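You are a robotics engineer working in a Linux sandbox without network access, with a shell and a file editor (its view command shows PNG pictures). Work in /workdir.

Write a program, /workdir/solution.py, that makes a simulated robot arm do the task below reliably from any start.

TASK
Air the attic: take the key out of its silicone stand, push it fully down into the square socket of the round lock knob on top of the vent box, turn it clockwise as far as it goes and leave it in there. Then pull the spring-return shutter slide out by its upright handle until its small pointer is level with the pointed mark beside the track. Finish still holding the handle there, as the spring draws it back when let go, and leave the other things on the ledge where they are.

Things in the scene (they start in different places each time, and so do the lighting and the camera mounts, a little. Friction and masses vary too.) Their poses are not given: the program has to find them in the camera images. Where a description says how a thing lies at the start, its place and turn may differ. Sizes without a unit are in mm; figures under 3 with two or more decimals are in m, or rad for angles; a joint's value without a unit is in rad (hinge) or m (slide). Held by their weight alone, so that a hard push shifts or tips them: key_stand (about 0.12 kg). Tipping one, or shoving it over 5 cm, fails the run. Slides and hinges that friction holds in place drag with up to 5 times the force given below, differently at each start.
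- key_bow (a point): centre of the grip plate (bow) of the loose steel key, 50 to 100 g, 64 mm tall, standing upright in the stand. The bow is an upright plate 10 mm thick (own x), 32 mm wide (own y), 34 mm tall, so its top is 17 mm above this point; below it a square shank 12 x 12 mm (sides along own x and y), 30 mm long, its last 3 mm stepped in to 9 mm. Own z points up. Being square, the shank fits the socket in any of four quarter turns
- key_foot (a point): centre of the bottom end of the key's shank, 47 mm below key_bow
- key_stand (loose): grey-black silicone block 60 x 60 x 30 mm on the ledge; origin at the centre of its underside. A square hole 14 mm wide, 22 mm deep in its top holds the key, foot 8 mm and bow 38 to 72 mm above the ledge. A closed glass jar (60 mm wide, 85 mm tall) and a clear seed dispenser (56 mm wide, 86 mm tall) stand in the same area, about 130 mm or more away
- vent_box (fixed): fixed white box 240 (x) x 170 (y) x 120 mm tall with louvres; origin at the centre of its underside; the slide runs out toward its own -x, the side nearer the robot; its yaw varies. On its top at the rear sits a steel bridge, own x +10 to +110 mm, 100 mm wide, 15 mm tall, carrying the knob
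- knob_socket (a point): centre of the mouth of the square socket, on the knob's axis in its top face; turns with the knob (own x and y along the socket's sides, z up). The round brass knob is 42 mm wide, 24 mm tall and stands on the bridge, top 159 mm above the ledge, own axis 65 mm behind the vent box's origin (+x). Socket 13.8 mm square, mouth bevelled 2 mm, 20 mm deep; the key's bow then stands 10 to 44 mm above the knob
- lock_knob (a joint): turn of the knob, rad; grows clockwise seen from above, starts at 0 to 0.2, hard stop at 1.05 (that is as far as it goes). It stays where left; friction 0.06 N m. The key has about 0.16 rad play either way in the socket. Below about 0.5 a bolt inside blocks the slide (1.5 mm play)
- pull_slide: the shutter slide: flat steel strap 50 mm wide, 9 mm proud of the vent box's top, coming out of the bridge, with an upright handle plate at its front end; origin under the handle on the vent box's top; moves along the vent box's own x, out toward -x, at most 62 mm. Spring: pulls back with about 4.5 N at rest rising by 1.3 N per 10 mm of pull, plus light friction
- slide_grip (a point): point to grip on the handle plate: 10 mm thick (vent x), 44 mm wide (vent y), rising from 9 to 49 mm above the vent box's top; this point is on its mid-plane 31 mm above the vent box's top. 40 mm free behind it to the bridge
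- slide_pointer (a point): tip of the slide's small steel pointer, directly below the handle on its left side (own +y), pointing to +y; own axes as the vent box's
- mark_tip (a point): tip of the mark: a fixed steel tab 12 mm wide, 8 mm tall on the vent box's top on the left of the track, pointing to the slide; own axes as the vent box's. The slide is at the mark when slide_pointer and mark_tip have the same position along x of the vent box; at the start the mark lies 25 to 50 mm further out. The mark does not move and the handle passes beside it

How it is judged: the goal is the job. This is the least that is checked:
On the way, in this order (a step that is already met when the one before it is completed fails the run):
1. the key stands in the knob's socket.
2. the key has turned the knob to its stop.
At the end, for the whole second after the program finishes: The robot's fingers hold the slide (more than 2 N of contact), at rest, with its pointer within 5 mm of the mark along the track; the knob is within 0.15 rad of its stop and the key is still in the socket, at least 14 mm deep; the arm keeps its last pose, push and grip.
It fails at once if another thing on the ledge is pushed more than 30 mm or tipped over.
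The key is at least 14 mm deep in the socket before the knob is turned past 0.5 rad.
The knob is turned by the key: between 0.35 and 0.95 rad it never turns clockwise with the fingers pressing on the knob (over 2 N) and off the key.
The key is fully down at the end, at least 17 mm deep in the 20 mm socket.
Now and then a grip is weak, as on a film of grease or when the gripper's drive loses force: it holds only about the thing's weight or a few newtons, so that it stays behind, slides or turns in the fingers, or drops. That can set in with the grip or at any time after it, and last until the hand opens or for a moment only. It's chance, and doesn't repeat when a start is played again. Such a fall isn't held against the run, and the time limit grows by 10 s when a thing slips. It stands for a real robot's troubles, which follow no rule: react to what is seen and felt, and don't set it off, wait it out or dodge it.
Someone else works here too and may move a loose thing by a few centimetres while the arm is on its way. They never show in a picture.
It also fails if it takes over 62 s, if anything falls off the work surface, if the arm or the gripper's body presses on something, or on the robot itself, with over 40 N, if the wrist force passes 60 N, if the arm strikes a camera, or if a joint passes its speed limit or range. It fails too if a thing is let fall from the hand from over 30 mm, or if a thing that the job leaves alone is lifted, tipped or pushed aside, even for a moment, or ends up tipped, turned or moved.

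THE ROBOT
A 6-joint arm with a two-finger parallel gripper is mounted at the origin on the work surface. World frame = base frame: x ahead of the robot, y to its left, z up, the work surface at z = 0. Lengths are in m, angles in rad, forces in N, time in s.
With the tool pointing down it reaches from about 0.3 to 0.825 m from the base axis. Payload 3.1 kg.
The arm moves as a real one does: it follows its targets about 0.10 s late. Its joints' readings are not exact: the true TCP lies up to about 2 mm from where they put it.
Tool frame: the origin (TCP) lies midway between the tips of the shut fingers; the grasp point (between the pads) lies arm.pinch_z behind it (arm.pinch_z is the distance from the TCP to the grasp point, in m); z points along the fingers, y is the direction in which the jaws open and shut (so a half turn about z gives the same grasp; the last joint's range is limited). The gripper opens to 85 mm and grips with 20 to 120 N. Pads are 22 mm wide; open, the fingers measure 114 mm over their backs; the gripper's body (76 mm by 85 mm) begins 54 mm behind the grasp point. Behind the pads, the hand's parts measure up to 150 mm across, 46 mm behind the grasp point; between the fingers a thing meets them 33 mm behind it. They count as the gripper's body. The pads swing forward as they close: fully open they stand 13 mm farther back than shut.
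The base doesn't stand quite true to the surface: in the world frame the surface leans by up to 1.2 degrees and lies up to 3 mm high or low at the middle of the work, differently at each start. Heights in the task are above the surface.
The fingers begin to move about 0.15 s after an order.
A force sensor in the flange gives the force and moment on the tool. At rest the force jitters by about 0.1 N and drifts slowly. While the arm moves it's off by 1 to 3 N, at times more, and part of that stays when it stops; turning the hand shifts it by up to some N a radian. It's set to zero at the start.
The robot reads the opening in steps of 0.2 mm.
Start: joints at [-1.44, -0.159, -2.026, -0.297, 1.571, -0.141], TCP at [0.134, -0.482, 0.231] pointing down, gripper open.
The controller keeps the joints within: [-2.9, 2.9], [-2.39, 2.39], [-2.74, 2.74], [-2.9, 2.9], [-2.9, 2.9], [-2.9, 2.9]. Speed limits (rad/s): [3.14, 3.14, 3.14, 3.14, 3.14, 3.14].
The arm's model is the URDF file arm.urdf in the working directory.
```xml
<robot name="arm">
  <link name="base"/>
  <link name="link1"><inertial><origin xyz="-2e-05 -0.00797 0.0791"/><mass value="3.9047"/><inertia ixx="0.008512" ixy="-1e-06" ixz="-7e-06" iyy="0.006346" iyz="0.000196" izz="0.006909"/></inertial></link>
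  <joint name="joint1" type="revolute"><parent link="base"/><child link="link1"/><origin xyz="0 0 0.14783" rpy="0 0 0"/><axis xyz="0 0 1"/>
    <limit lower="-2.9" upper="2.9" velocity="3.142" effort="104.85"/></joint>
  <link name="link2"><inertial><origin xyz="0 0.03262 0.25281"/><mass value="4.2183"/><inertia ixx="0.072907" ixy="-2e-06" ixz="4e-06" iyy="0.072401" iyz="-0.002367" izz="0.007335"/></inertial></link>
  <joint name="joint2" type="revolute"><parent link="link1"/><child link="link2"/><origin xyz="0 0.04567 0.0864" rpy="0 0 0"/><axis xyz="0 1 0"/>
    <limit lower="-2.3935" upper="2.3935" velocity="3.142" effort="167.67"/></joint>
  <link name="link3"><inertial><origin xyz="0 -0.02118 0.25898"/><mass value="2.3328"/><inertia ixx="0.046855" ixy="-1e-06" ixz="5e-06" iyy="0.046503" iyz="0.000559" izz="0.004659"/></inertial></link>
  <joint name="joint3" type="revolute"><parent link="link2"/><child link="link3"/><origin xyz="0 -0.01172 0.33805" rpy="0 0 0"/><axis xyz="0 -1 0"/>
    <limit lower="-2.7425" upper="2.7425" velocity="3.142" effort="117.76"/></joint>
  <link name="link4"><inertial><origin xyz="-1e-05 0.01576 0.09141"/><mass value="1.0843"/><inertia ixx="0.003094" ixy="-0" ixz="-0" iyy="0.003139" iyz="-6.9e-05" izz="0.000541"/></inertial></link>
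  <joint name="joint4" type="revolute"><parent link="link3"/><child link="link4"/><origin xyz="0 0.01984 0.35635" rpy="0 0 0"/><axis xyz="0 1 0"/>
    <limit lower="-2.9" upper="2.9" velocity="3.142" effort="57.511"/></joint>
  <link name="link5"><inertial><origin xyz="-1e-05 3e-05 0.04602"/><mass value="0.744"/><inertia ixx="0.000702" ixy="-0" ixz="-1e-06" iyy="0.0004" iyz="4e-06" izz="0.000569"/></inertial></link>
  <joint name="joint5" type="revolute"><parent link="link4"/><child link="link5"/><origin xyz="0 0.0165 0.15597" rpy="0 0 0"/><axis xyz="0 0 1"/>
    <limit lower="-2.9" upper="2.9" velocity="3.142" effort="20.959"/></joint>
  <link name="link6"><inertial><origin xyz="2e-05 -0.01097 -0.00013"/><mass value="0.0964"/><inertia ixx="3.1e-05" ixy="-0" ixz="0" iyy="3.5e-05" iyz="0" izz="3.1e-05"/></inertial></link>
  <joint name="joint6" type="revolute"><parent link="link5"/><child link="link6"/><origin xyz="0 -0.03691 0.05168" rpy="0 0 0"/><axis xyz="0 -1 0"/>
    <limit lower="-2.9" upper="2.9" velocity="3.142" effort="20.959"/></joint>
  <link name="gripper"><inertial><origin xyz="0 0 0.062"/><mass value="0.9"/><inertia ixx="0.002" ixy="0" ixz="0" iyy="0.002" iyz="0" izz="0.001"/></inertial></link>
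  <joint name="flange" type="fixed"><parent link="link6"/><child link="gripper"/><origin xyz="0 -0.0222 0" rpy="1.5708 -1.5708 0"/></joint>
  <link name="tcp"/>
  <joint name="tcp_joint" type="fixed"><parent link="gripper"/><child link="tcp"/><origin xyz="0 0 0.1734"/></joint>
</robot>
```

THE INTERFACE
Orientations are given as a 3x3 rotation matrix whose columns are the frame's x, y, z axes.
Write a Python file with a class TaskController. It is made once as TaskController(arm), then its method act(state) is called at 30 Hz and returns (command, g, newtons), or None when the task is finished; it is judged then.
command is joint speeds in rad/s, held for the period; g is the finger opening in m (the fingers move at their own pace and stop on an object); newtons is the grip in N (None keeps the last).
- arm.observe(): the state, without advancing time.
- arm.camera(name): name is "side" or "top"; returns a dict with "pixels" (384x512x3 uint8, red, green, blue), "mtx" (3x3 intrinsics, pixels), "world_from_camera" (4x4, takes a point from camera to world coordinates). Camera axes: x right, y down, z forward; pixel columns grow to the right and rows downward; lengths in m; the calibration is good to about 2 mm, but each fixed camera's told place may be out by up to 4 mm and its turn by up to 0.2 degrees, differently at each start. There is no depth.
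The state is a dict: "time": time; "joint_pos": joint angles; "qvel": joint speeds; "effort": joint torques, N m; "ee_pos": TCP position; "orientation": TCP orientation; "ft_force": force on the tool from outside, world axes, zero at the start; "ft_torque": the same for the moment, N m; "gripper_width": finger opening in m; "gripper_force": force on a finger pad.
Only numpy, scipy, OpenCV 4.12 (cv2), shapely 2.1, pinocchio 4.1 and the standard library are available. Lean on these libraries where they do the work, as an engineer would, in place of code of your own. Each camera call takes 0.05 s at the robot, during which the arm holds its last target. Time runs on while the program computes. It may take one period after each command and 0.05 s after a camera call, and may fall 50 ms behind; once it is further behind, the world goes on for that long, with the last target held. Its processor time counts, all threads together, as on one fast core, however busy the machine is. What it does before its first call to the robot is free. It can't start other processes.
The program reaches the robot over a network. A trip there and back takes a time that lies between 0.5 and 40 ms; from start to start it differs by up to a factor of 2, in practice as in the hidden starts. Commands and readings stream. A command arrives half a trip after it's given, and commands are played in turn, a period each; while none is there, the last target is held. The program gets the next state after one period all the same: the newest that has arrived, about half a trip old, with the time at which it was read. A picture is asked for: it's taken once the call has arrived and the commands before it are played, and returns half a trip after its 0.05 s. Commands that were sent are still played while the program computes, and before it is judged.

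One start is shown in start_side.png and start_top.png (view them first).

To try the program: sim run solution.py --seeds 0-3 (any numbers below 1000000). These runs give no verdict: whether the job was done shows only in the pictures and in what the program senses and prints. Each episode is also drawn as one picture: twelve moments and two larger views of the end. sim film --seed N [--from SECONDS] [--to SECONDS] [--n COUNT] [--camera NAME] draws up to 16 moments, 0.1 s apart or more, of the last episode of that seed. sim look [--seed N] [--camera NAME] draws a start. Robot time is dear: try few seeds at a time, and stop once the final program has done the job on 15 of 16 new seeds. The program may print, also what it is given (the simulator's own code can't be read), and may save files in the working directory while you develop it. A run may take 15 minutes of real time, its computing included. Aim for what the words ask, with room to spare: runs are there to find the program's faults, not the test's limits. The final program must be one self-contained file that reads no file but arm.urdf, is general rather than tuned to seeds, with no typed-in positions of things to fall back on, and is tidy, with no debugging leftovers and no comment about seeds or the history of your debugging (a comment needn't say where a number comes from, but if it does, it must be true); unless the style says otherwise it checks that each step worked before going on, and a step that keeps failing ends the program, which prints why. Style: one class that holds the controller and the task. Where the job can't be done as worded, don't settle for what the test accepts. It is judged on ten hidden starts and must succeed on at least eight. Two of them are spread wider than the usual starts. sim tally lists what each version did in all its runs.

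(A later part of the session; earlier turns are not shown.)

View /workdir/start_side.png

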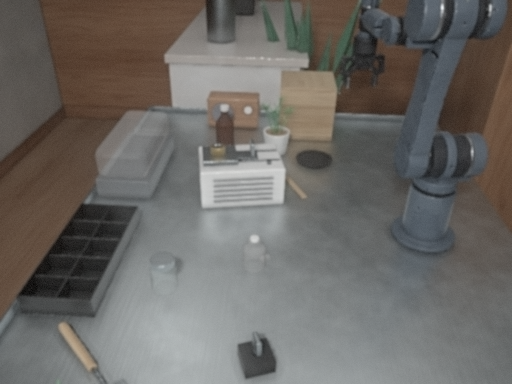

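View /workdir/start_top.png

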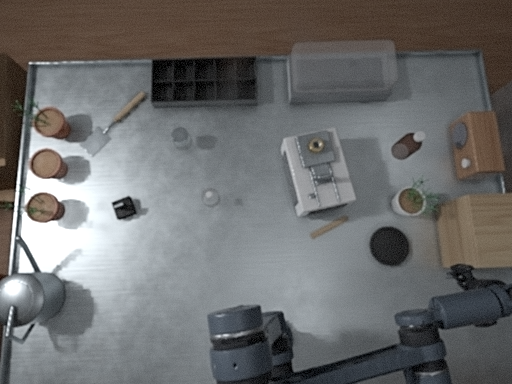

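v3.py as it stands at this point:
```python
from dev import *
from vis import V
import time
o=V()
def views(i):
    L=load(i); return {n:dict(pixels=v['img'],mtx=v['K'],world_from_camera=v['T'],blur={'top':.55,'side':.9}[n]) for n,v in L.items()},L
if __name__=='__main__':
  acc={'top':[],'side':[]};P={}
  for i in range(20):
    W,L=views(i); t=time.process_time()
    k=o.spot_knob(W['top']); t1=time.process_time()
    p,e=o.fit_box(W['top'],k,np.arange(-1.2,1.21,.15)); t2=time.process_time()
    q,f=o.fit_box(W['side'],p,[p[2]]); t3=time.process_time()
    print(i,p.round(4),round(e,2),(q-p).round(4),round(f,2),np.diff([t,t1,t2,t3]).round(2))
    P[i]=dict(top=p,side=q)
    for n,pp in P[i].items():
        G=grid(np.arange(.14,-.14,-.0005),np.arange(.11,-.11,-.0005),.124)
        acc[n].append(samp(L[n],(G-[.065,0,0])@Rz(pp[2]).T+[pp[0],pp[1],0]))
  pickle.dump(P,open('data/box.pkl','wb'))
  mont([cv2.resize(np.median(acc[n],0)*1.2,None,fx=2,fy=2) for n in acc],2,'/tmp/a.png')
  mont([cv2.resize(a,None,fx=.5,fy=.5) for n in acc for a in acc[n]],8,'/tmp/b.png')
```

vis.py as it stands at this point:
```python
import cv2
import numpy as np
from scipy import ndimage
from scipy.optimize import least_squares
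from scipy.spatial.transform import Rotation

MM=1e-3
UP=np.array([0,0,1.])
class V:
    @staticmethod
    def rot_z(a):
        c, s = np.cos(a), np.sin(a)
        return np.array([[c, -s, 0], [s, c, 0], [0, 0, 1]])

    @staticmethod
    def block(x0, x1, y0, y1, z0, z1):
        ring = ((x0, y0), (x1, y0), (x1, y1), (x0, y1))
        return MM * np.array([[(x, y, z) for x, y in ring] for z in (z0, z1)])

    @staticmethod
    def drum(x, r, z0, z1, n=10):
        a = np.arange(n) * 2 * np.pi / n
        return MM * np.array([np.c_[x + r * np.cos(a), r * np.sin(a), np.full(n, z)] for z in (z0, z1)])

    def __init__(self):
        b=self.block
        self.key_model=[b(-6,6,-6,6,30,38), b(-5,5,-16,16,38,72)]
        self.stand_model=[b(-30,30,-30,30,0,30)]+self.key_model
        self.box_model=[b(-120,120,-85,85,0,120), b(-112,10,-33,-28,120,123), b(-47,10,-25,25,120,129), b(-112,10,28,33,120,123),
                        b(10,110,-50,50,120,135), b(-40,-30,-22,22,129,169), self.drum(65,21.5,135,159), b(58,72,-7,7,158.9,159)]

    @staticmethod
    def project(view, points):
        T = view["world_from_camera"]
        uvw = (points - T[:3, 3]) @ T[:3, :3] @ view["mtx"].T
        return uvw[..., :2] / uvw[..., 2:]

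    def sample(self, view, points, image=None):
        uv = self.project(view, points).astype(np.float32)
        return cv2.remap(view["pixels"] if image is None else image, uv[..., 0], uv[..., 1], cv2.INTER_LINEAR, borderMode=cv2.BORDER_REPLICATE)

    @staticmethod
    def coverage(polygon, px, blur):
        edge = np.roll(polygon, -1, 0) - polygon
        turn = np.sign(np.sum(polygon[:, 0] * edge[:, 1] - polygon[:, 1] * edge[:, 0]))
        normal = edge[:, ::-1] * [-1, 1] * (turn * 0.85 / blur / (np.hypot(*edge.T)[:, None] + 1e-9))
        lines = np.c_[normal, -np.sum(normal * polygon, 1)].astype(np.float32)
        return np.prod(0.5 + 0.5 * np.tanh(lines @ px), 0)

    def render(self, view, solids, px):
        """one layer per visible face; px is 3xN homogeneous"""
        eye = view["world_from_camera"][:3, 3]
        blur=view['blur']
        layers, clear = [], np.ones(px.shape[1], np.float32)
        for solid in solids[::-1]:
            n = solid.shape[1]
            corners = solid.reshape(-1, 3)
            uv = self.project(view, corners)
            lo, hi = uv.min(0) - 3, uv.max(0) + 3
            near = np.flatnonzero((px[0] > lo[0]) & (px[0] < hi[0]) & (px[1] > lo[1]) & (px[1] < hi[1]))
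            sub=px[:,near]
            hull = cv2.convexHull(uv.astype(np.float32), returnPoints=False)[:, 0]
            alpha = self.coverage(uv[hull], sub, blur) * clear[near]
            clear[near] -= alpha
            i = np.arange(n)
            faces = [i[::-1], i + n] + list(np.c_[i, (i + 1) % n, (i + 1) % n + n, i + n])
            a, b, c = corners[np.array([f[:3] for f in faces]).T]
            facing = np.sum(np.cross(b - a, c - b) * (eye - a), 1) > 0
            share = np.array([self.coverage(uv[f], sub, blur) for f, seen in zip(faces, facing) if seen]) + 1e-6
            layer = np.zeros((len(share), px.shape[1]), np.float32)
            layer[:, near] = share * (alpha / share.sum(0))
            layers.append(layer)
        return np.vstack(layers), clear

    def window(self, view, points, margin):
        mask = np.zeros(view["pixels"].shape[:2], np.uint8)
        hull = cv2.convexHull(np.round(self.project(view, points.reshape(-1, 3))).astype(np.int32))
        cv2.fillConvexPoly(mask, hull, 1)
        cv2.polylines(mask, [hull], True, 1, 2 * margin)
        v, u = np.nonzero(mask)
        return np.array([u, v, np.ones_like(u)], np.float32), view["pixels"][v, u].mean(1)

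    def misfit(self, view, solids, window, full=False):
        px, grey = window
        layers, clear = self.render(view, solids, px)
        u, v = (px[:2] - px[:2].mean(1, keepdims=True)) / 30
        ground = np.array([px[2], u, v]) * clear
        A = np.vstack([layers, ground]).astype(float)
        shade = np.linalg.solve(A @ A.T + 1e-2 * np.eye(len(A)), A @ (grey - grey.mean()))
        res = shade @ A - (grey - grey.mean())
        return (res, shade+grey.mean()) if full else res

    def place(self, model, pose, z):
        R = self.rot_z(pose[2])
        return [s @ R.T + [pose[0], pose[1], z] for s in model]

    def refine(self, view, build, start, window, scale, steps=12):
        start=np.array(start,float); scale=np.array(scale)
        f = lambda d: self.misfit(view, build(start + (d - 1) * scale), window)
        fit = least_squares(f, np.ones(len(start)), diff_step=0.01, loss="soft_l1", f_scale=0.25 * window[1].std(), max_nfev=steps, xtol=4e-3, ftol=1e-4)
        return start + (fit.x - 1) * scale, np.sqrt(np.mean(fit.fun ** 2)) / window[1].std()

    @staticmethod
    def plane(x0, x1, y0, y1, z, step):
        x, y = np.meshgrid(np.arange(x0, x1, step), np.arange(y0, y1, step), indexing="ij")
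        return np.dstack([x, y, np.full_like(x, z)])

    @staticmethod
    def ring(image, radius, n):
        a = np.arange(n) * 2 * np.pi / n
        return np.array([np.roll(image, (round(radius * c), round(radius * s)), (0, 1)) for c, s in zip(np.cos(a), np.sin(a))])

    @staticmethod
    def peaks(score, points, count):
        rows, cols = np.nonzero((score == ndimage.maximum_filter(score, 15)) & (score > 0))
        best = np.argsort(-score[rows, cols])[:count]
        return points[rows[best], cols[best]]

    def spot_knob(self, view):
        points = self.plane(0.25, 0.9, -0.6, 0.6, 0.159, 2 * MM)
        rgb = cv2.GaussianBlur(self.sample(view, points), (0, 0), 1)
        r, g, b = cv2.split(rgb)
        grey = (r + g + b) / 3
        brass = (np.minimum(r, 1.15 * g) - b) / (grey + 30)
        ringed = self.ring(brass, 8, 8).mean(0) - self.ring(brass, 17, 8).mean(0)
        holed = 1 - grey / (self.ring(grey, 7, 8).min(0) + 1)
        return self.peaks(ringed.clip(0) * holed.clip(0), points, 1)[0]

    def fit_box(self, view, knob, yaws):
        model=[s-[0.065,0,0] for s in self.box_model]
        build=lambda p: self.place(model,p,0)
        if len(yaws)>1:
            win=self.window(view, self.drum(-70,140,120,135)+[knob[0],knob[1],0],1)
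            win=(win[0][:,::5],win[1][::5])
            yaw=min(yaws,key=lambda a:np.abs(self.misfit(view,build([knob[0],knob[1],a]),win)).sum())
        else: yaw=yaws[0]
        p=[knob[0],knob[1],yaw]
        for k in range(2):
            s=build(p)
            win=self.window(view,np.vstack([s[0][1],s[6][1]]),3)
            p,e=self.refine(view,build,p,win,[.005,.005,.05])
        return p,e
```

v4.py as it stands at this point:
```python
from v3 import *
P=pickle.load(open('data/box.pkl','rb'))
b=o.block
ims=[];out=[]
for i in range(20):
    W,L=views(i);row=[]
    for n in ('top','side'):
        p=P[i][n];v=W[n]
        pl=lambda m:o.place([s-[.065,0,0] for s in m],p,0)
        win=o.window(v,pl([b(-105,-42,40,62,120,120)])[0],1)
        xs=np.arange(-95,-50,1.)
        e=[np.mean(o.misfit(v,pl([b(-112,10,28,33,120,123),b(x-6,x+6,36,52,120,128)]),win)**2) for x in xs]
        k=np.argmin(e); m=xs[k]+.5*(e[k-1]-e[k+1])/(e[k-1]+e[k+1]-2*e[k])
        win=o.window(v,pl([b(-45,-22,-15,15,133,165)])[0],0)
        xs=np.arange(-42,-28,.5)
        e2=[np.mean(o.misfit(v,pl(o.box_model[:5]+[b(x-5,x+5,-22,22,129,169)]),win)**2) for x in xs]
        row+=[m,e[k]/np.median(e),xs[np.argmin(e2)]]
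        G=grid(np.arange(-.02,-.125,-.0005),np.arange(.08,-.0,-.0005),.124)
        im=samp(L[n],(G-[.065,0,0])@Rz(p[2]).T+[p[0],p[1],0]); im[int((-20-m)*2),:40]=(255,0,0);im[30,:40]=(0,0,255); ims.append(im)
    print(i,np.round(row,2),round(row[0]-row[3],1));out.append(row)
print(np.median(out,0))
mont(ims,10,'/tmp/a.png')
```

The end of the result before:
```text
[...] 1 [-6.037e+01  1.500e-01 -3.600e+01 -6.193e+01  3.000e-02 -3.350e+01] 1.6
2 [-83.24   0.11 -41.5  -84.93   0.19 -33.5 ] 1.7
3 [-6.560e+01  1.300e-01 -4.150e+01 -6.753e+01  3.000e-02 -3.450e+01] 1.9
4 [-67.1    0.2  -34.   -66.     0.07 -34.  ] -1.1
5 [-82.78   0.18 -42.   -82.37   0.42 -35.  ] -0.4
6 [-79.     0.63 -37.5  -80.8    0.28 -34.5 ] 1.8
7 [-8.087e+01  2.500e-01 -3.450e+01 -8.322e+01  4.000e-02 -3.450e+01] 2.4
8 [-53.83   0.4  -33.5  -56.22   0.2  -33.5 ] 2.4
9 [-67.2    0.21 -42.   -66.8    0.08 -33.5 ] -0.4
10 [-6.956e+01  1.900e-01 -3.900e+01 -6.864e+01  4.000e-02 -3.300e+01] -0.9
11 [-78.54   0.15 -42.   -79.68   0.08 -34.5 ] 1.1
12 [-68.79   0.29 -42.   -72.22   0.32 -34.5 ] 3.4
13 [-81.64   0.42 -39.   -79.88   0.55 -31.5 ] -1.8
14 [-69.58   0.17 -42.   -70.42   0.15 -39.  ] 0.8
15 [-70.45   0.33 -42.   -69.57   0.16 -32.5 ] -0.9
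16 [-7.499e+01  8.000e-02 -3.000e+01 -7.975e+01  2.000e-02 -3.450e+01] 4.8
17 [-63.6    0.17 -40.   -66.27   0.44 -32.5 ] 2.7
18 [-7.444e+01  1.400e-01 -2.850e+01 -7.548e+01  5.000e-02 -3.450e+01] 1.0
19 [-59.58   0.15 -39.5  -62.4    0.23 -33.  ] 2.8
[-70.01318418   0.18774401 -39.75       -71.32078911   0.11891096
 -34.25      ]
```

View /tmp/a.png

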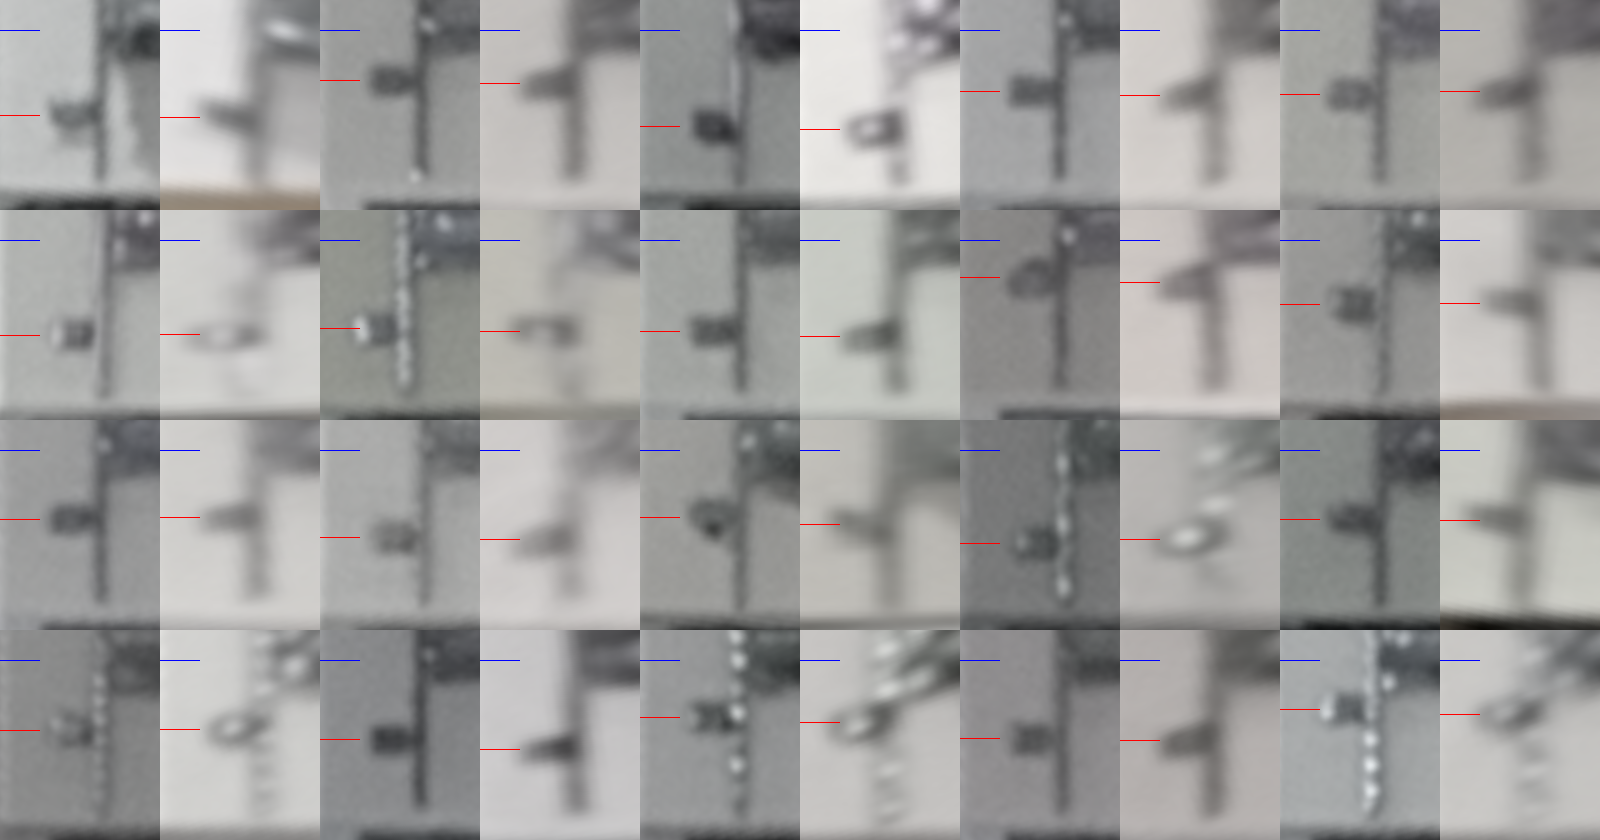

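```bash
cd /workdir; python - <<'E'
s=open('vis.py').read()
a=s.index("    def window(");b=s.index("    def place(")
s=s[:a]+'''    def window(self, view, points, margin, tile=0):
        mask = np.zeros(view["pixels"].shape[:2], np.uint8)
        hull = cv2.convexHull(np.round(self.project(view, points.reshape(-1, 3))).astype(np.int32))
        cv2.fillConvexPoly(mask, hull, 1)
        cv2.polylines(mask, [hull], True, 1, 2 * margin+1)
        if tile:
            v, u = np.nonzero(mask[tile // 2:-tile // 2:tile, tile // 2:-tile // 2:tile])
            dv, du = np.divmod(np.arange(tile * tile), tile)
            v, u = v[:, None] * tile + dv, u[:, None] * tile + du
        else:
            v, u = (i[None] for i in np.nonzero(mask))
        grey = view["pixels"][v, u].mean(2)
        return np.array([u, v, np.ones_like(u)], np.float32), grey - grey.mean(1, keepdims=True)

    def misfit(self, view, solids, window):
        px, grey = window
        layers, clear = self.render(view, solids, px.reshape(3, -1))
        slope = (px[:2] - px[:2].mean(2, keepdims=True)).reshape(2, -1) / 30
        A = np.vstack([layers, clear, slope * clear]).reshape(-1, *grey.shape).transpose(1, 0, 2).astype(float)
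        shade = np.linalg.solve(A @ A.transpose(0, 2, 1) + REG * np.eye(A.shape[1]), A @ grey[..., None])
        return ((shade * A).sum(1) - grey).ravel()

'''+s[b:]
s=s.replace("win=(win[0][:,::5],win[1][::5])","win=(win[0][...,::5],win[1][...,::5])")
s=s.replace("for k in range(2):\n            s=build(p)\n            win=self.window(view,np.vstack([s[0][1],s[6][1]]),3)","for k in range(2):\n            s=build(p)\n            win=self.window(view,np.vstack([s[0][1],s[6][1]]),3+k,k*TILE)")
s=s.replace("MM=1e-3","import os\nREG=float(os.environ.get('REG',.3));TILE=int(os.environ.get('TILE',10))\nMM=1e-3")
s=s.replace("[.005,.005,.05])","[.005,.005,.05],4 if k==0 else 10)")
open('vis.py','w').write(s)
s=open('v4.py').read()
s=s.replace("    print(i,np.round(row,2),round(row[0]-row[3],1));","    ").replace("print(np.median(out,0))","out=np.array(out);d=out[:,0]-out[:,3];y=np.array([P[i]['top'][2]-P[i]['side'][2] for i in P]);print(d.round(1),d.mean().round(2),d.std().round(2),'yaw',y.std().round(4),'handle',np.median(out[:,5]),out[:,5].std().round(2), ((out[:,0]+out[:,3])/2).round(1))")
open('v4.py','w').write(s)
E
export OPENBLAS_NUM_THREADS=1; for t in 8 12; do for r in .1 1; do echo $t $r; TILE=$t REG=$r python v3.py |tail -1; REG=.03 python v4.py; done; done
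```

```text
8 .1
19 [ 0.5878 -0.1673 -0.2585] 0.53 [-0.0021  0.0029 -0.0194] 0.45 [0.02 0.26 0.16]
[ 0.2  0.3  0.2 -0.  -1.5 -0.5  2.2  1.2  1.6 -1.  -0.7 -0.8  2.8  4.2
  0.3 -2.   1.1  2.5  0.3  2.4] 0.63 1.54 yaw 0.0146 handle -33.75 1.11 [-79.1 -61.5 -83.4 -66.8 -66.6 -82.6 -79.1 -81.9 -55.8 -67.2 -69.  -79.7
 -70.6 -84.4 -70.  -69.8 -76.7 -64.3 -74.7 -61.6]
8 1
19 [ 0.5879 -0.1672 -0.2573] 0.55 [-0.0021  0.0036 -0.0203] 0.5 [0.02 0.19 0.14]
[ 0.3  0.1  0.   0.3 -2.4 -0.8  2.5  1.2  1.4 -1.1 -1.   0.1  3.1  3.9
  0.6 -1.8  0.7  2.6  0.2  2.4] 0.62 1.61 yaw 0.0165 handle -33.75 1.17 [-79.1 -61.4 -83.1 -66.4 -66.5 -82.5 -79.1 -81.9 -55.8 -67.2 -68.8 -80.
 -70.6 -84.1 -70.2 -70.  -76.5 -64.4 -74.8 -61.6]
12 .1
19 [ 0.5876 -0.1677 -0.2619] 0.53 [-0.0019  0.0034 -0.0152] 0.43 [0.02 0.3  0.18]
[ 1.1  0.3  0.6 -2.1 -1.   0.2  0.8  0.3  1.6 -0.6 -0.8 -1.2  2.2  3.9
  0.6 -0.8  2.2  2.3  0.7  2.3] 0.64 1.44 yaw 0.0157 handle -34.0 1.12 [-79.5 -61.1 -83.7 -67.4 -66.8 -82.4 -79.3 -81.6 -55.7 -67.2 -69.2 -79.4
 -71.  -84.3 -70.1 -69.4 -77.5 -64.7 -75.  -61.6]
12 1
19 [ 0.5875 -0.1675 -0.2619] 0.55 [-0.0019  0.0033 -0.0167] 0.46 [0.03 0.28 0.21]
[ 1.4  0.   0.7 -1.9 -1.   0.3  1.4  0.   1.  -0.7 -1.  -0.3  2.6  3.
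  1.  -1.2  1.3  2.2  0.8  2.4] 0.61 1.34 yaw 0.0174 handle -34.0 1.18 [-79.6 -61.  -83.5 -67.  -66.7 -82.1 -78.9 -81.4 -55.6 -67.2 -69.1 -79.8
 -71.2 -84.1 -70.1 -69.7 -77.1 -64.5 -75.1 -61.6]
```

```bash
cd /workdir; sed -i "s/'REG',.3/'REG',.1/; s/'TILE',10/'TILE',12/" vis.py; cat >> vis.py <<'E'

    def spot_stand(self, view, points, count):
        grey = cv2.GaussianBlur(np.log(self.sample(view, points).mean(2) + 15), (0, 0), 1)
        score = np.sort(self.ring(grey, 15, 12), 0)[1] - np.sort(self.ring(grey, 5, 12), 0)[8]
        return self.peaks(score, points, count)

    def fit_stand(self, view, spot):
        build=lambda p:self.place(self.stand_model,p,0)
        win=self.window(view,self.drum(0,52,0,40)+[spot[0],spot[1],0],2)
        p=min(([spot[0],spot[1],a] for a in np.arange(4)*np.pi/8),key=lambda p:np.std(self.misfit(view,build(p)[:1],win)))
        p,e=self.refine(view,lambda p:build(p)[:1],p,win,[.005,.005,.15],6)
        win=self.window(view,np.vstack(build(p)),3)
        es=[np.std(self.misfit(view,build(p+[0,0,a]),win)) for a in (0,np.pi/2)]
        p=p+[0,0,np.pi/2*np.argmin(es)]
        p,e=self.refine(view,build,p,win,[.005,.005,.15],8)
        p[2]=(p[2]+np.pi/2)%np.pi-np.pi/2
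        return p,e,min(es)/max(es)
E
cat > v5.py <<'E'
from v3 import *
np.set_printoptions(suppress=True,precision=3,linewidth=200)
for i in range(20):
    W,L=views(i);t=time.process_time()
    c=o.spot_stand(W['top'],o.plane(.2,.85,-.6,.7,.02,.004),3)
    r=[o.fit_stand(W['top'],s) for s in c]; t1=time.process_time()
    p=min(r,key=lambda r:r[1])[0]
    s=o.spot_stand(W['side'],o.plane(p[0]-.14,p[0]+.14,p[1]-.14,p[1]+.14,.02,.004),1)[0]
    q=o.fit_stand(W['side'],s)
    print(i,p,np.array([x[1:] for x in r]).ravel(),'|',(s[:2]-q[0][:2]),(q[0]-p)*[1e3,1e3,1],np.array(q[1:]),round(t1-t,2),round(time.process_time()-t1,2))
E
export OPENBLAS_NUM_THREADS=1; python v5.py
```

```text
0 [ 0.231 -0.399 -0.52 ] [0.614 0.986 0.504 0.998 0.568 0.98 ] | [ 0.007 -0.014] [-22.766  94.292  -1.033] [0.497 0.987] 0.2 0.07
1 [ 0.34   0.289 -0.01 ] [0.304 0.794 0.462 0.989 0.423 0.967] | [-0.009 -0.007] [-3.231 23.075  0.   ] [0.46  0.926] 0.17 0.09
2 [ 0.597 -0.462 -0.856] [0.665 0.995 0.578 0.955 0.65  0.973] | [-0.011  0.009] [  10.898 -100.912    2.422] [0.459 0.823] 0.22 0.05
3 [ 0.383  0.273 -0.782] [0.317 0.709 0.43  0.956 0.519 0.994] | [-0.001  0.011] [0.852 4.691 0.02 ] [0.188 0.897] 0.12 0.05
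4 [ 0.543  0.458 -0.124] [0.376 0.965 0.598 0.953 0.46  0.991] | [-0.002 -0.005] [2.142 4.629 0.003] [0.199 0.612] 0.16 0.05
5 [ 0.415  0.175 -0.252] [0.287 0.689 0.45  0.971 0.66  0.958] | [0.008 0.022] [0.346 6.468 0.004] [0.217 0.895] 0.13 0.05
6 [ 0.519  0.239 -0.777] [0.269 0.551 0.519 0.998 0.608 0.939] | [0.006 0.011] [-5.753  9.085  1.376] [0.507 0.982] 0.16 0.06
7 [0.372 0.308 0.078] [0.279 0.708 0.478 0.989 0.659 0.952] | [-0.003 -0.006] [ 3.13  22.163  0.009] [0.483 0.926] 0.13 0.06
8 [0.435 0.221 0.343] [0.288 0.631 0.688 0.954 0.626 0.991] | [0.002 0.013] [ 2.457  3.117 -0.824] [0.543 0.932] 0.15 0.07
9 [ 0.607  0.198 -0.778] [0.357 0.834 0.567 0.966 0.572 0.984] | [-0.01   0.002] [-10.302  22.225   1.557] [0.455 0.961] 0.21 0.07
10 [ 0.635  0.156 -0.511] [0.267 0.608 0.451 0.994 0.641 0.945] | [0.006 0.017] [ 2.409 18.725 -0.045] [0.454 0.958] 0.15 0.06
11 [ 0.818  0.331 -0.033] [0.661 0.994 0.478 0.985 0.559 0.937] | [ 0.021 -0.015] [ 90.852 -93.     -0.123] [0.771 0.93 ] 0.12 0.06
12 [0.509 0.161 0.505] [0.28  0.594 0.513 0.996 0.517 0.946] | [-0.006  0.007] [ 2.109 -2.547  0.026] [0.224 0.713] 0.16 0.05
13 [0.556 0.182 0.269] [0.312 0.823 0.578 0.963 0.769 0.999] | [-0.003  0.005] [-4.521 -0.98   0.03 ] [0.253 0.712] 0.17 0.05
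14 [ 0.548  0.283 -0.455] [0.263 0.736 0.546 0.965 0.571 0.979] | [-0.013  0.006] [ 5.13  -1.943  0.014] [0.2   0.946] 0.17 0.05
15 [0.505 0.323 0.66 ] [0.56  0.993 0.598 0.94  0.767 0.985] | [-0.002 -0.005] [ 1.504 29.263 -0.041] [0.462 0.972] 0.14 0.07
16 [0.466 0.197 0.279] [0.332 0.815 0.646 0.948 0.581 0.974] | [0.003 0.014] [ 5.313 -9.861  0.001] [0.223 0.621] 0.18 0.06
17 [0.688 0.659 0.566] [0.57  0.98  0.592 0.953 0.513 0.989] | [0.006 0.012] [ -58.025 -119.807   -0.875] [0.427 0.987] 0.23 0.07
18 [0.344 0.262 0.084] [0.278 0.761 0.589 0.957 0.497 0.984] | [-0.007 -0.008] [ 3.356 23.638 -0.011] [0.454 0.927] 0.2 0.08
19 [ 0.508  0.142 -0.184] [0.361 0.779 0.507 1.    0.603 0.963] | [-0.008  0.013] [-0.183  3.459  0.006] [0.241 0.976] 0.25 0.09
```

```bash
cd /workdir; python - <<'E'
s=open('vis.py').read()
s=s[:s.index("    def fit_stand")]+'''    def lift(self, view, uv, z):
        T = view["world_from_camera"]
        ray = T[:3, :3] @ np.linalg.solve(view["mtx"], [uv[0], uv[1], 1])
        return T[:3, 3] + ray * (z - T[2, 3]) / ray[2]

    def match_stand(self, view, spot):
        centre = np.round(self.project(view, spot)).astype(int)
        half = int(0.058 * view["mtx"][0, 0] / np.linalg.norm(view["world_from_camera"][:3, 3] - spot))
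        v, u = np.mgrid[-half:half + 1, -half:half + 1]
        px = np.array([u + centre[0], v + centre[1], np.ones_like(u)], np.float32).reshape(3, -1)
        reach = half // 2
        size = 2 * (half + reach) + 1
        patch = cv2.getRectSubPix(view["pixels"].mean(2), (size, size), centre.astype(float))
        found = []
        for yaw in np.arange(12) * np.pi / 12:
            layers, clear = self.render(view, self.place(self.stand_model, [spot[0], spot[1], yaw], 0), px)
            template = (clear + 0.8 * layers[0]+view['bow']*layers[1:3].sum(0)).reshape(u.shape)
            _, score, _, at = cv2.minMaxLoc(cv2.matchTemplate(patch, template, cv2.TM_CCOEFF_NORMED))
            x, y, _ = self.lift(view, self.project(view, spot) + at - reach, spot[2])
            found.append((score, x, y, yaw))
        score, *pose = max(found)
        return score, np.array(pose)

    def fit_stand(self, view, p):
        build=lambda p:self.place(self.stand_model,p,0)
        win=self.window(view,np.vstack(build(p)),3)
        p,e=self.refine(view,build,p,win,[.003,.003,.1],8)
        es=[np.std(self.misfit(view,build(p+[0,0,a]),win)) for a in (0,np.pi/2)]
        p[2]=(p[2]+np.pi/2)%np.pi-np.pi/2
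        return p,e,es[0]/es[1]
'''
open('vis.py','w').write(s)
E
cat > v5.py <<'E'
from v3 import *
np.set_printoptions(suppress=True,precision=3,linewidth=200)
for i in range(20):
    W,L=views(i);t=time.process_time();W['top']['bow']=0.1;W['side']['bow']=.6
    c=o.spot_stand(W['top'],o.plane(.2,.85,-.6,.7,.02,.004),4)
    r=[o.match_stand(W['top'],s) for s in c]
    p0=max(r,key=lambda r:r[0])[1]
    p,*e=o.fit_stand(W['top'],p0); t1=time.process_time()
    s=o.spot_stand(W['side'],o.plane(p[0]-.14,p[0]+.14,p[1]-.14,p[1]+.14,.02,.004),1)[0]
    sc,q0=o.match_stand(W['side'],s)
    q=o.fit_stand(W['side'],q0)
    print(i,p,np.array([x[0] for x in r]),np.array(e),'|',round(sc,2),(q[0]-p)*[1e3,1e3,1],np.array(q[1:]),round(t1-t,2),round(time.process_time()-t1,2))
E
export OPENBLAS_NUM_THREADS=1; python v5.py
```

```text
0 [0.506 0.334 0.356] [0.869 0.498 0.713 0.728] [0.286 0.583] | 0.9 [ 2.168 -1.812  0.017] [0.292 0.741] 0.15 0.06
1 [ 0.34   0.289 -0.01 ] [0.91  0.573 0.54  0.765] [0.282 0.72 ] | 0.97 [-4.577 -3.934  0.029] [0.208 0.566] 0.1 0.05
2 [ 0.536  0.318 -0.028] [0.834 0.793 0.544 0.719] [0.303 0.775] | 0.93 [ 1.187 -1.044 -0.008] [0.3   0.722] 0.1 0.06
3 [ 0.383  0.273 -0.782] [0.872 0.587 0.607 0.739] [0.308 0.687] | 0.96 [0.812 4.662 0.018] [0.189 0.636] 0.12 0.04
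4 [ 0.543  0.458 -0.123] [0.866 0.763 0.564 0.627] [0.379 0.818] | 0.8 [2.222 4.846 0.003] [0.199 0.596] 0.12 0.05
5 [ 0.415  0.175 -0.252] [0.899 0.631 0.674 0.55 ] [0.293 0.685] | 0.94 [0.238 6.182 0.004] [0.216 0.57 ] 0.14 0.06
6 [ 0.519  0.239 -0.777] [0.859 0.49  0.747 0.713] [0.274 0.485] | 0.92 [-1.082 -1.611 -0.026] [0.198 0.597] 0.11 0.05
7 [0.372 0.308 0.077] [0.881 0.543 0.697 0.561] [0.288 0.719] | 0.94 [ 3.88  -1.038  0.016] [0.242 0.629] 0.11 0.06
8 [0.436 0.221 0.343] [0.86  0.647 0.733 0.528] [0.296 0.613] | 0.92 [ 1.552 -0.374 -0.013] [0.248 0.599] 0.12 0.06
9 [ 0.607  0.198 -0.778] [0.868 0.801 0.666 0.498] [0.35  0.673] | 0.95 [-4.018 13.606 -0.003] [0.221 0.76 ] 0.12 0.05
10 [ 0.635  0.156 -0.511] [0.915 0.474 0.709 0.696] [0.268 0.574] | 0.82 [-0.571 12.158  1.519] [0.375 1.054] 0.11 0.06
11 [0.518 0.347 0.192] [0.851 0.563 0.727 0.581] [0.359 0.759] | 0.91 [9.344 5.075 0.042] [0.297 0.587] 0.11 0.05
12 [0.509 0.161 0.504] [0.872 0.488 0.807 0.528] [0.289 0.537] | 0.96 [ 2.13  -2.689  0.025] [0.219 0.704] 0.11 0.04
13 [0.556 0.182 0.269] [0.839 0.774 0.601 0.532] [0.32  0.678] | 0.96 [-4.54  -0.968  0.03 ] [0.251 0.674] 0.11 0.05
14 [ 0.548  0.283 -0.455] [0.874 0.804 0.649 0.615] [0.279 0.683] | 0.95 [ 5.165 -2.015  0.015] [0.196 0.693] 0.12 0.05
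15 [0.52  0.335 0.631] [0.797 0.738 0.67  0.586] [0.257 0.673] | 0.92 [-1.948 -0.847  0.023] [0.248 0.756] 0.1 0.05
16 [0.466 0.197 0.278] [0.885 0.72  0.657 0.645] [0.328 0.798] | 0.93 [ 5.352 -9.838  0.001] [0.224 0.6  ] 0.1 0.04
17 [0.558 0.363 0.462] [0.849 0.78  0.564 0.636] [0.323 0.716] | 0.94 [ 3.948  0.704 -0.012] [0.248 0.658] 0.11 0.05
18 [0.344 0.262 0.084] [0.864 0.807 0.59  0.659] [0.295 0.782] | 0.95 [ 3.612 -3.567  0.012] [0.167 0.506] 0.11 0.05
19 [ 0.508  0.142 -0.185] [0.874 0.473 0.777 0.485] [0.353 0.68 ] | 0.95 [-0.053  3.312  0.009] [0.227 0.605] 0.12 0.08
```

```bash
cd /workdir; cat > part_vision.py <<'E'
    # ------------------------------------------------------------------ shapes and cameras

    @staticmethod
    def rot_z(angle):
        return pin.rpy.rpyToMatrix(0.0, 0.0, float(angle))

    @staticmethod
    def block(x0, x1, y0, y1, z0, z1):
        """A box, given in mm, as a prism: its bottom and top ring of corners in m."""
        ring = ((x0, y0), (x1, y0), (x1, y1), (x0, y1))
        return MM * np.array([[(x, y, z) for x, y in ring] for z in (z0, z1)])

    @staticmethod
    def drum(x, radius, z0, z1):
        """An upright cylinder, given in mm, as a ten-sided prism."""
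        a = np.arange(10) * np.pi / 5
        return MM * np.array([np.c_[x + radius * np.cos(a), radius * np.sin(a), np.full(10, z)]
                              for z in (z0, z1)])

    def place(self, solids, pose, z=0.0):
        """The solids moved to pose = (x, y, yaw) at height z."""
        return [s @ self.rot_z(pose[2]).T + [pose[0], pose[1], z] for s in solids]

    def look(self, name, frames=1):
        shots = [self.arm.camera(name) for _ in range(frames)]
        rgb = np.mean([s["pixels"] for s in shots], 0, dtype=np.float32)
        pose = shots[0]["world_from_camera"]
        return dict(CAMERAS[name], rgb=rgb, grey=cv2.cvtColor(rgb, cv2.COLOR_RGB2GRAY),
                    mtx=shots[0]["mtx"], rot=pose[:3, :3], eye=pose[:3, 3])

    @staticmethod
    def project(view, points):
        uvw = (points - view["eye"]) @ view["rot"] @ view["mtx"].T
        return uvw[..., :2] / uvw[..., 2:]

    @staticmethod
    def unproject(view, uv, z):
        ray = view["rot"] @ np.linalg.solve(view["mtx"], [uv[0], uv[1], 1.0])
        return view["eye"] + ray * (z - view["eye"][2]) / ray[2]

    def sample(self, view, image, points):
        uv = self.project(view, points).astype(np.float32)
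        return cv2.remap(image, uv, None, cv2.INTER_LINEAR, borderMode=cv2.BORDER_REPLICATE)

    @staticmethod
    def triangulate(sightings, z):
        """The point nearest all (view, point) sight lines, expected at about height z."""
        rows, sides = [UP[None] / SURFACE_ERROR], [[z / SURFACE_ERROR]]
        for view, point in sightings:
            ray = (point - view["eye"]) / np.linalg.norm(point - view["eye"])
            rows.append((np.eye(3) - np.outer(ray, ray)) / CAMERA_ERROR)
            sides.append(rows[-1] @ point)
        return np.linalg.lstsq(np.vstack(rows), np.concatenate(sides), rcond=None)[0]

    # ------------------------------------------------------------------ fitting shapes to pictures

    @staticmethod
    def coverage(polygon, px, blur):
        """How much of each pixel (3 x N, homogeneous) a blurred convex polygon covers."""
        edge = np.concatenate([polygon[1:], polygon[:1]]) - polygon
        winding = np.sign(polygon[:, 0] @ edge[:, 1] - polygon[:, 1] @ edge[:, 0])
        normal = edge[:, ::-1] * [-winding, winding] / (np.hypot(*edge.T)[:, None] + 1e-9)
        lines = np.column_stack([normal, -(normal * polygon).sum(1)]) * (0.85 / blur)
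        return np.prod(0.5 + 0.5 * np.tanh(lines.astype(np.float32) @ px), 0)

    def render(self, view, solids, px):
        """Pixel coverage of each visible face, and of the background. Later solids hide earlier
        ones and come first in the result."""
        layers, clear = [], np.ones(px.shape[1], np.float32)
        for solid in solids[::-1]:
            corners, n = solid.reshape(-1, 3), solid.shape[1]
            uv = self.project(view, corners)
            lo, hi = uv.min(0) - 3, uv.max(0) + 3
            near = np.flatnonzero((px[0] > lo[0]) & (px[0] < hi[0]) & (px[1] > lo[1]) & (px[1] < hi[1]))
            outline = uv[cv2.convexHull(uv.astype(np.float32), returnPoints=False)[:, 0]]
            alpha = self.coverage(outline, px[:, near], view["blur"]) * clear[near]
            clear[near] -= alpha
            i = np.arange(n)
            faces = [i[::-1], i + n, *np.column_stack([i, (i + 1) % n, (i + 1) % n + n, i + n])]
            a, b, c = corners[np.array([f[:3] for f in faces]).T]
            facing = (np.cross(b - a, c - b) * (view["eye"] - a)).sum(1) > 0
            share = 1e-6 + np.array([self.coverage(uv[f], px[:, near], view["blur"])
                                     for f, seen in zip(faces, facing) if seen])
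            layers.append(np.zeros((len(share), px.shape[1]), np.float32))
            layers[-1][:, near] = share * (alpha / share.sum(0))
        return np.vstack(layers), clear

    def window(self, view, points, margin, tile=0):
        """Pixels and grey levels around some points: in one piece, or in tiles that are shaded
        independently, so that shadows and clutter don't pull at a fit."""
        mask = np.zeros(view["grey"].shape, np.uint8)
        uv = self.project(view, np.reshape(points, (-1, 3)))
        hull = cv2.convexHull(np.round(uv).astype(np.int32))
        cv2.fillConvexPoly(mask, hull, 1)
        cv2.polylines(mask, [hull], True, 1, 2 * margin + 1)
        if tile:
            v, u = np.nonzero(mask[tile // 2:-tile // 2:tile, tile // 2:-tile // 2:tile])
            dv, du = np.divmod(np.arange(tile * tile), tile)
            v, u = v[:, None] * tile + dv, u[:, None] * tile + du
        else:
            v, u = (i[None] for i in np.nonzero(mask))
        grey = view["grey"][v, u]
        return np.array([u, v, np.ones_like(u)], np.float32), grey - grey.mean(1, keepdims=True)

    def misfit(self, view, solids, window):
        """What is left of the window, as a share of its contrast, once each face and the
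        background have been given their best shade."""
        px, grey = window
        layers, clear = self.render(view, solids, px.reshape(3, -1))
        slope = (px[:2] - px[:2].mean(2, keepdims=True)).reshape(2, -1) / 30
        basis = np.vstack([layers, clear, slope * clear]).astype(float)
        basis = basis.reshape(-1, *grey.shape).transpose(1, 0, 2)
        gram = basis @ basis.transpose(0, 2, 1) + 0.05 * np.eye(basis.shape[1])
        shades = np.linalg.solve(gram, basis @ grey[..., None])
        return ((shades * basis).sum(1) - grey).ravel() / (grey.std() + 1e-6)

    def refine(self, view, shape, start, scale, window, steps):
        """Parameters near start for which shape(parameters) fits best, and the misfit there."""
        def parameters(x):
            return start + (x - 1) * scale

        fit = least_squares(lambda x: self.misfit(view, shape(parameters(x)), window),
                            np.ones(len(start)), diff_step=0.01, loss="soft_l1", f_scale=0.25,
                            max_nfev=steps, xtol=4e-3, ftol=1e-4)
        return parameters(fit.x), fit.fun.std()

    # ------------------------------------------------------------------ finding things

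    @staticmethod
    def plane(lo, hi, z, step):
        x, y = np.mgrid[lo[0]:hi[0]:step, lo[1]:hi[1]:step]
        return np.dstack([x, y, np.full_like(x, z)])

    @staticmethod
    def ring(image, radius, count):
        """The image as seen from points on a circle around each pixel."""
        angles = np.arange(count) * 2 * np.pi / count
        return np.array([np.roll(image, (round(radius * np.cos(a)), round(radius * np.sin(a))), (0, 1))
                         for a in angles])

    @staticmethod
    def peaks(score, points, count):
        rows, cols = np.nonzero((score == ndimage.maximum_filter(score, 15)) & (score > 0))
        best = np.argsort(-score[rows, cols])[:count]
        return points[rows[best], cols[best]]

    def spot_knob(self, view):
        """The clearest brass ring around a dark hole."""
        points = self.plane(*REACH, KNOB_TOP, 2 * MM)
        r, g, b = cv2.split(cv2.GaussianBlur(self.sample(view, view["rgb"], points), (0, 0), 1))
        grey = (r + g + b) / 3
        brass = (np.minimum(r, 1.15 * g) - b) / (grey + 30)
        ringed = self.ring(brass, 8, 8).mean(0) - self.ring(brass, 17, 8).mean(0)
        holed = 1 - grey / (self.ring(grey, 7, 8).min(0) + 1)
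        score = ringed.clip(0) * holed.clip(0)
        if score.max() < 0.04:
            raise RuntimeError("the knob is not to be seen")
        return self.peaks(score, points, 1)[0]

    def place_box(self, solids, pose):
        """Solids in the vent box's frame, placed by pose = (knob x, knob y, yaw)."""
        return self.place([s - [KNOB_X, 0, 0] for s in solids], pose)

    def fit_box(self, view, pose):
        for tile, steps in ((0, 4), (12, 8)):
            solids = self.place_box(self.box_shape, pose)
            window = self.window(view, np.vstack([solids[0][1], solids[-1][1]]), 4, tile)
            pose, _ = self.refine(view, lambda p: self.place_box(self.box_shape, p), pose,
                                  [5 * MM, 5 * MM, 0.05], window, steps)
        return pose

    def fit_mark(self, view, pose):
        """The mark's x in the box's frame, and how far to trust it."""
        window = self.window(view, self.place_box([self.block(-108, -42, 40, 62, 120, 120)], pose), 1)
        rail = self.block(-112, 10, 28, 33, 120, 123)
        xs = np.arange(-98.0, -47.0)
        cost = [self.misfit(view, self.place_box([rail, self.block(x - 6, x + 6, 36, 52, 120, 128)], pose),
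                            window).var() for x in xs]
        best = np.argmin(cost)
        return xs[best] * MM, np.sqrt(np.median(cost) / cost[best]) - 1

    def find_box(self, views):
        """Sets the socket's place, the box's yaw and the pull that brings the slide to the mark."""
        top, side = views
        x, y, _ = self.spot_knob(top)
        px, grey = self.window(top, self.drum(0, 150, 120, 135) + [x - KNOB_X, y, 0], 1)
        sparse = px[..., ::5], grey[..., ::5]
        yaw = min(np.arange(-1.35, 1.4, 0.15), key=lambda a: np.abs(
            self.misfit(top, self.place_box(self.box_shape, (x, y, a)), sparse)).sum())
        poses = [self.fit_box(top, np.array([x, y, yaw]))]
        poses.append(self.fit_box(side, poses[0]))
        self.socket = self.triangulate(
            [(v, np.array([p[0], p[1], BOX_TOP])) for v, p in zip(views, poses)], BOX_TOP)
        self.socket[2] += KNOB_TOP - BOX_TOP
        self.box_yaw = 0.7 * poses[0][2] + 0.3 * poses[1][2]
        self.box_poses = poses
        marks, trust = np.transpose([self.fit_mark(v, p) for v, p in zip(views, poses)])
        mark = np.average(marks, weights=trust) if np.ptp(marks) < 6 * MM else marks[np.argmax(trust)]
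        self.pull = HANDLE_X - mark
        print('box',self.socket,poses,marks,trust) #DEV

    def match_stand(self, view, spot):
        """Coarse pose of the stand with its key near a spot, by template, and its score."""
        uv = self.project(view, spot)
        half = int(58 * MM * view["mtx"][0, 0] / np.linalg.norm(view["eye"] - spot))
        reach = half // 2
        v, u = np.mgrid[-half:half + 1, -half:half + 1]
        px = np.array([u + uv[0], v + uv[1], np.ones_like(u)], np.float32).reshape(3, -1)
        patch = cv2.getRectSubPix(view["grey"], (2 * (half + reach) + 1,) * 2, uv)
        found = []
        for yaw in np.arange(12) * np.pi / 12:
            layers, clear = self.render(view, self.place(self.stand_shape, (spot[0], spot[1], yaw)), px)
            template = clear + 0.8 * layers[0] + view["bow_shade"] * layers[1:3].sum(0)
            scores = cv2.matchTemplate(patch, template.reshape(u.shape), cv2.TM_CCOEFF_NORMED)
            _, score, _, at = cv2.minMaxLoc(scores)
            found.append((score, *self.unproject(view, uv + at - reach, spot[2])[:2], yaw))
        return max(found)

    def fit_stand(self, view, lo, hi, tries):
        """Pose (x, y, yaw of the key) of the stand between lo and hi, or None if it isn't seen."""
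        points = self.plane(lo - 60 * MM, hi + 60 * MM, 20 * MM, 4 * MM)
        shade = cv2.GaussianBlur(np.log(self.sample(view, view["grey"], points) + 15), (0, 0), 1)
        dark = np.sort(self.ring(shade, 15, 12), 0)[1] - np.sort(self.ring(shade, 5, 12), 0)[8]
        spots = self.peaks(dark[15:-15, 15:-15], points[15:-15, 15:-15], tries)
        found = []
        for score, *pose in (self.match_stand(view, spot) for spot in spots):
            if score < 0.65:
                continue
            pose = np.array(pose)
            window = self.window(view, self.place(self.stand_shape, pose), 3)
            for turn in (0, np.pi / 2):
                fitted, error = self.refine(view, lambda p: self.place(self.stand_shape, p),
                                            pose + [0, 0, turn], [3 * MM, 3 * MM, 0.1], window, 6)
                found.append((error, tuple(fitted)))
        print('  stand',np.round(sorted((e,*p) for e,p in found)[:3],3).tolist()) #DEV
        return np.array(min(found)[1]) if found and min(found)[0] < 0.45 else None
E
cat > part_head.py <<'E'
"""Air the attic: key into the lock knob, turn it, pull the shutter slide out to the mark."""
import cv2
import numpy as np
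import pinocchio as pin
from scipy import ndimage
from scipy.optimize import least_squares

MM = 1e-3
DT = 1 / 30
UP = np.array([0.0, 0.0, 1.0])
REACH = np.array([[0.2, -0.6], [0.88, 0.68]])
CAMERAS = {"top": dict(blur=0.55, bow_shade=0.1), "side": dict(blur=0.9, bow_shade=0.6)}
CAMERA_ERROR = 3 * MM
SURFACE_ERROR = 3.5 * MM
BOX_TOP, BRIDGE_TOP, KNOB_TOP = 120 * MM, 135 * MM, 159 * MM
KNOB_X, HANDLE_X = 65 * MM, -35 * MM

class TaskController:
    def __init__(self, arm):
        cv2.setNumThreads(1)
        self.arm = arm
        self.model = pin.buildModelFromUrdf("arm.urdf")
        self.data = self.model.createData()
        self.tcp = self.model.getFrameId("tcp")
        block = self.block
        self.stand_shape = [block(-30, 30, -30, 30, 0, 30), block(-6, 6, -6, 6, 30, 38), block(-5, 5, -16, 16, 38, 72)]
        self.box_shape = [block(-120, 120, -85, 85, 0, 120), block(-112, 10, -33, -28, 120, 123),
                          block(-47, 10, -25, 25, 120, 129), block(-112, 10, 28, 33, 120, 123),
                          block(10, 110, -50, 50, 120, 135), block(-40, -30, -22, 22, 129, 169),
                          self.drum(65, 21.5, 135, 159), block(58, 72, -7, 7, 158.9, 159)]
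        self.q = None
        self.opening, self.newtons = 0.05, 60.0
        self.script = self.job()

    def act(self, state):
        self.state = state
        if self.q is None:
            self.q = np.array(state["joint_pos"])
            pin.framesForwardKinematics(self.model, self.data, self.q)
            self.pos, self.rot = self.data.oMf[self.tcp].translation.copy(), self.data.oMf[self.tcp].rotation.copy()
        try:
            next(self.script)
        except StopIteration:
            return None
        speed = (self.solve(self.pos,self.rot,self.q) - self.q) / DT
        speed /= max(1.0, np.abs(speed).max() / 2.6)
        self.q = self.q + speed * DT
        return speed, self.opening, self.newtons

    def solve(self, pos, rot, q):
        for _ in range(3):
            J = pin.computeFrameJacobian(self.model, self.data, q, self.tcp, pin.LOCAL_WORLD_ALIGNED)
            pin.framesForwardKinematics(self.model, self.data, q)
            now = self.data.oMf[self.tcp]
            error = np.r_[pos - now.translation, pin.log3(rot @ now.rotation.T)]
            q = q + np.linalg.solve(J.T @ J + 1e-6 * np.eye(6), J.T @ error)
        return q

    def down(self, jaw):
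        return self.rot_z(jaw) @ np.array([[0,1,0],[1,0,0],[0,0,-1.]])
    @staticmethod
    def ease(s):
        s=np.clip(s,0,1); return s**3*(10-15*s+6*s*s)
    def wait(self,t):
        for _ in range(round(t/DT)): yield
    def move(self,pos,T,rot=None):
        p0,r0=self.pos.copy(),self.rot.copy(); w=np.zeros(3) if rot is None else pin.log3(rot@r0.T)
        n=round(T/DT)
        for i in range(1,n+1):
            s=self.ease(i/n); self.pos=p0+s*(pos-p0); self.rot=pin.exp3(s*w)@r0
            yield
    def touch(self,d,dist,v,lim=5):
        yield from self.wait(.3)
        f0=self.state['ft_force'].copy()
        for i in range(round(dist/v/DT)):
            self.pos=self.pos+d*v*DT
            yield
            if -(self.state['ft_force']-f0)@d>lim: break
        yield from self.wait(.5)
        return self.state['ee_pos'].copy()

    def job(self):
        views=[self.look('top',3),self.look('side',2)]
        self.find_box(views)
        p=self.fit_stand(views[0],*REACH,4); q=self.fit_stand(views[1],p[:2]-.04,p[:2]+.04,1)
        k=self.triangulate([(v,np.r_[a[:2],.025]) for v,a in zip(views,(p,q))],.025)-.025*UP
        jaw=(p[2]+np.pi/2)%np.pi-np.pi/2
        if jaw>1.2: jaw-=np.pi
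        print('key',k,jaw,self.arm.observe()['time'])
        yield from self.move(np.array([.2,-.38,.3]),.9)
        yield from self.move(np.array([.45,0,.3]),1.5,self.down(-1.4))
        yield from self.move(k+.2*UP,1.5,self.down(jaw))
        yield from self.move(k+.1*UP,1)
        yield from self.wait(.3)
        for n in('top','side'): print(n,self.fit_stand(self.look(n),k[:2]-.06,k[:2]+.06,1))
        yield from self.move(k+.044*UP,1)
        yield from self.wait(.3)
        self.tag='close';self.opening=0
        yield from self.wait(1.2)
        self.tag='lift'
        yield from self.move(k+.09*UP,1)
        yield from self.move(k+.23*UP,1)
        self.tag='carry'
        jaw=self.box_yaw-np.pi/2-.1; a,b,_=self.rot_z(self.box_yaw-.1).T
        S=self.socket+.036*UP
        yield from self.move(S-.038*a+.03*UP,2,self.down(jaw))
        yield from self.move(S-.038*a-.012*UP,.8)
        self.tag='tz'
        z=yield from self.touch(-UP,.03,.01)
        yield from self.move(self.pos+.012*UP,.4)
        self.tag='ta'
        pa=yield from self.touch(a,.025,.01)
        yield from self.move(self.pos-.008*a,.4)
        yield from self.move(self.pos+.038*b,.6)
        yield from self.move(self.pos+.034*a,.6)
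        self.tag='tb'
        pb=yield from self.touch(-b,.025,.01)
        C=a*(pa@a+.027)+b*(pb@b-.027)+UP*(z[2]+.024)
        print('touch-vision',(C-S)@a,(C-S)@b,(C-S)[2])
        self.tag='over'
        yield from self.move(self.pos+.004*b,.3)
        yield from self.move(self.pos+.02*UP,.5)
        yield from self.move(C+.004*UP,.7)
        self.tag='ins'
        e=yield from self.touch(-UP,.03,.012,8)
        print('depth',C-e)
        yield from self.move(self.pos+.001*UP,.2)
        self.tag='turn'
        f0=self.state['ft_force'].copy();t0=self.state['ft_torque'].copy()
        for i in range(150):
            jaw-=.4*DT; self.rot=self.down(jaw)
            f=self.state['ft_force']-f0
            self.pos=self.pos+np.clip(f*[1,1,0],-20,20)*.0003*DT
            yield
            if self.state['ft_torque'][2]-t0[2]>.8 or i>105:break
        print('turned',self.box_yaw-np.pi/2-jaw)
        yield from self.wait(.5)
        yield from self.move(self.pos,.3,self.down(jaw+.1))
        self.tag='open';self.opening=.04
        yield from self.wait(.7)
        yield from self.move(self.pos+.05*UP,.7)
        a=self.rot_z(self.box_yaw)[:,0]
        H=np.r_[(C-.1*a)[:2],self.socket[2]-.039+.02]
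        yield from self.move(np.r_[H[:2],self.pos[2]],1,self.down(self.box_yaw-np.pi))
        self.look('top');self.look('side')
        yield from self.move(H,1.2)
        self.tag='hclose';self.opening=0
        yield from self.wait(1.2)
        self.tag='pull'
        yield from self.move(H-a*self.pull,2)
        yield from self.wait(.7)
        self.look('top',2);self.look('side',2)

E
cat > part_dev.py <<'E'

import pickle,time
np.set_printoptions(suppress=True,precision=4,linewidth=200)
Base=TaskController
class TaskController(Base):
    tag='start'
    def __init__(s,arm):
        s.log=[];s.shots=[];s.name='logs/%d.pkl'%time.time_ns()
        super().__init__(arm)
    def look(s,name,frames=1):
        v=super().look(name,frames); s.shots.append((s.state['time'],name,{k:(x.astype(np.float16) if k=='rgb' else x) for k,x in v.items() if k!='grey'})); return v
    def act(s,state):
        r=super().act(state)
        g=s.script;names=[]
        while g is not None and g.gi_frame is not None: names.append(g.gi_code.co_name); g=g.gi_yieldfrom
        s.log.append(dict(state,pos=s.pos.copy(),rot=s.rot.copy(),q=s.q.copy(),tag=s.tag,stack='/'.join(names[1:]),op=s.opening))
        if r is None or len(s.log)%10==0: pickle.dump(s.log,open(s.name,'wb'))
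        if r is None: pickle.dump(s.shots,open(s.name+'.shots','wb')); print(s.name)
        return r
E
cat > show.py <<'E'
import pickle,sys,glob,numpy as np
np.set_printoptions(suppress=True,precision=2,linewidth=220,floatmode='fixed',sign=' ')
f=sys.argv[1]
if not f.endswith('pkl'): f=sorted(glob.glob('logs/*.pkl'))[int(f)]
L=pickle.load(open(f,'rb')); t0,t1,st=float(sys.argv[2]),float(sys.argv[3]),int(sys.argv[4])
F=lambda v,w,p:' '.join(f'{x:{w}.{p}f}' for x in v)
for d in L[::st]:
    if t0<=d['time']<=t1:
        j=lambda R:np.arctan2(R[1,1],R[0,1])
        print(f"{d['time']:5.2f}",F(d['ee_pos']*1e3,6,1),'|',F((d['pos']-d['ee_pos'])*1e3,5,1),'|',f"{j(d['orientation']):.3f} {j(d['rot'])-j(d['orientation']):.3f}",'|',F(d['ft_force'],5,1),'|',F(d['ft_torque'],5,2),'|',f"{d['gripper_width']*1e3:.1f} {d['gripper_force']:.0f}",d['tag'] if d['tag']!='start' else d['stack'])
E
mkdir -p logs; cat part_head.py part_vision.py part_dev.py > exp.py; time sim run exp.py --seeds 0; python show.py -1 0 60 4
```

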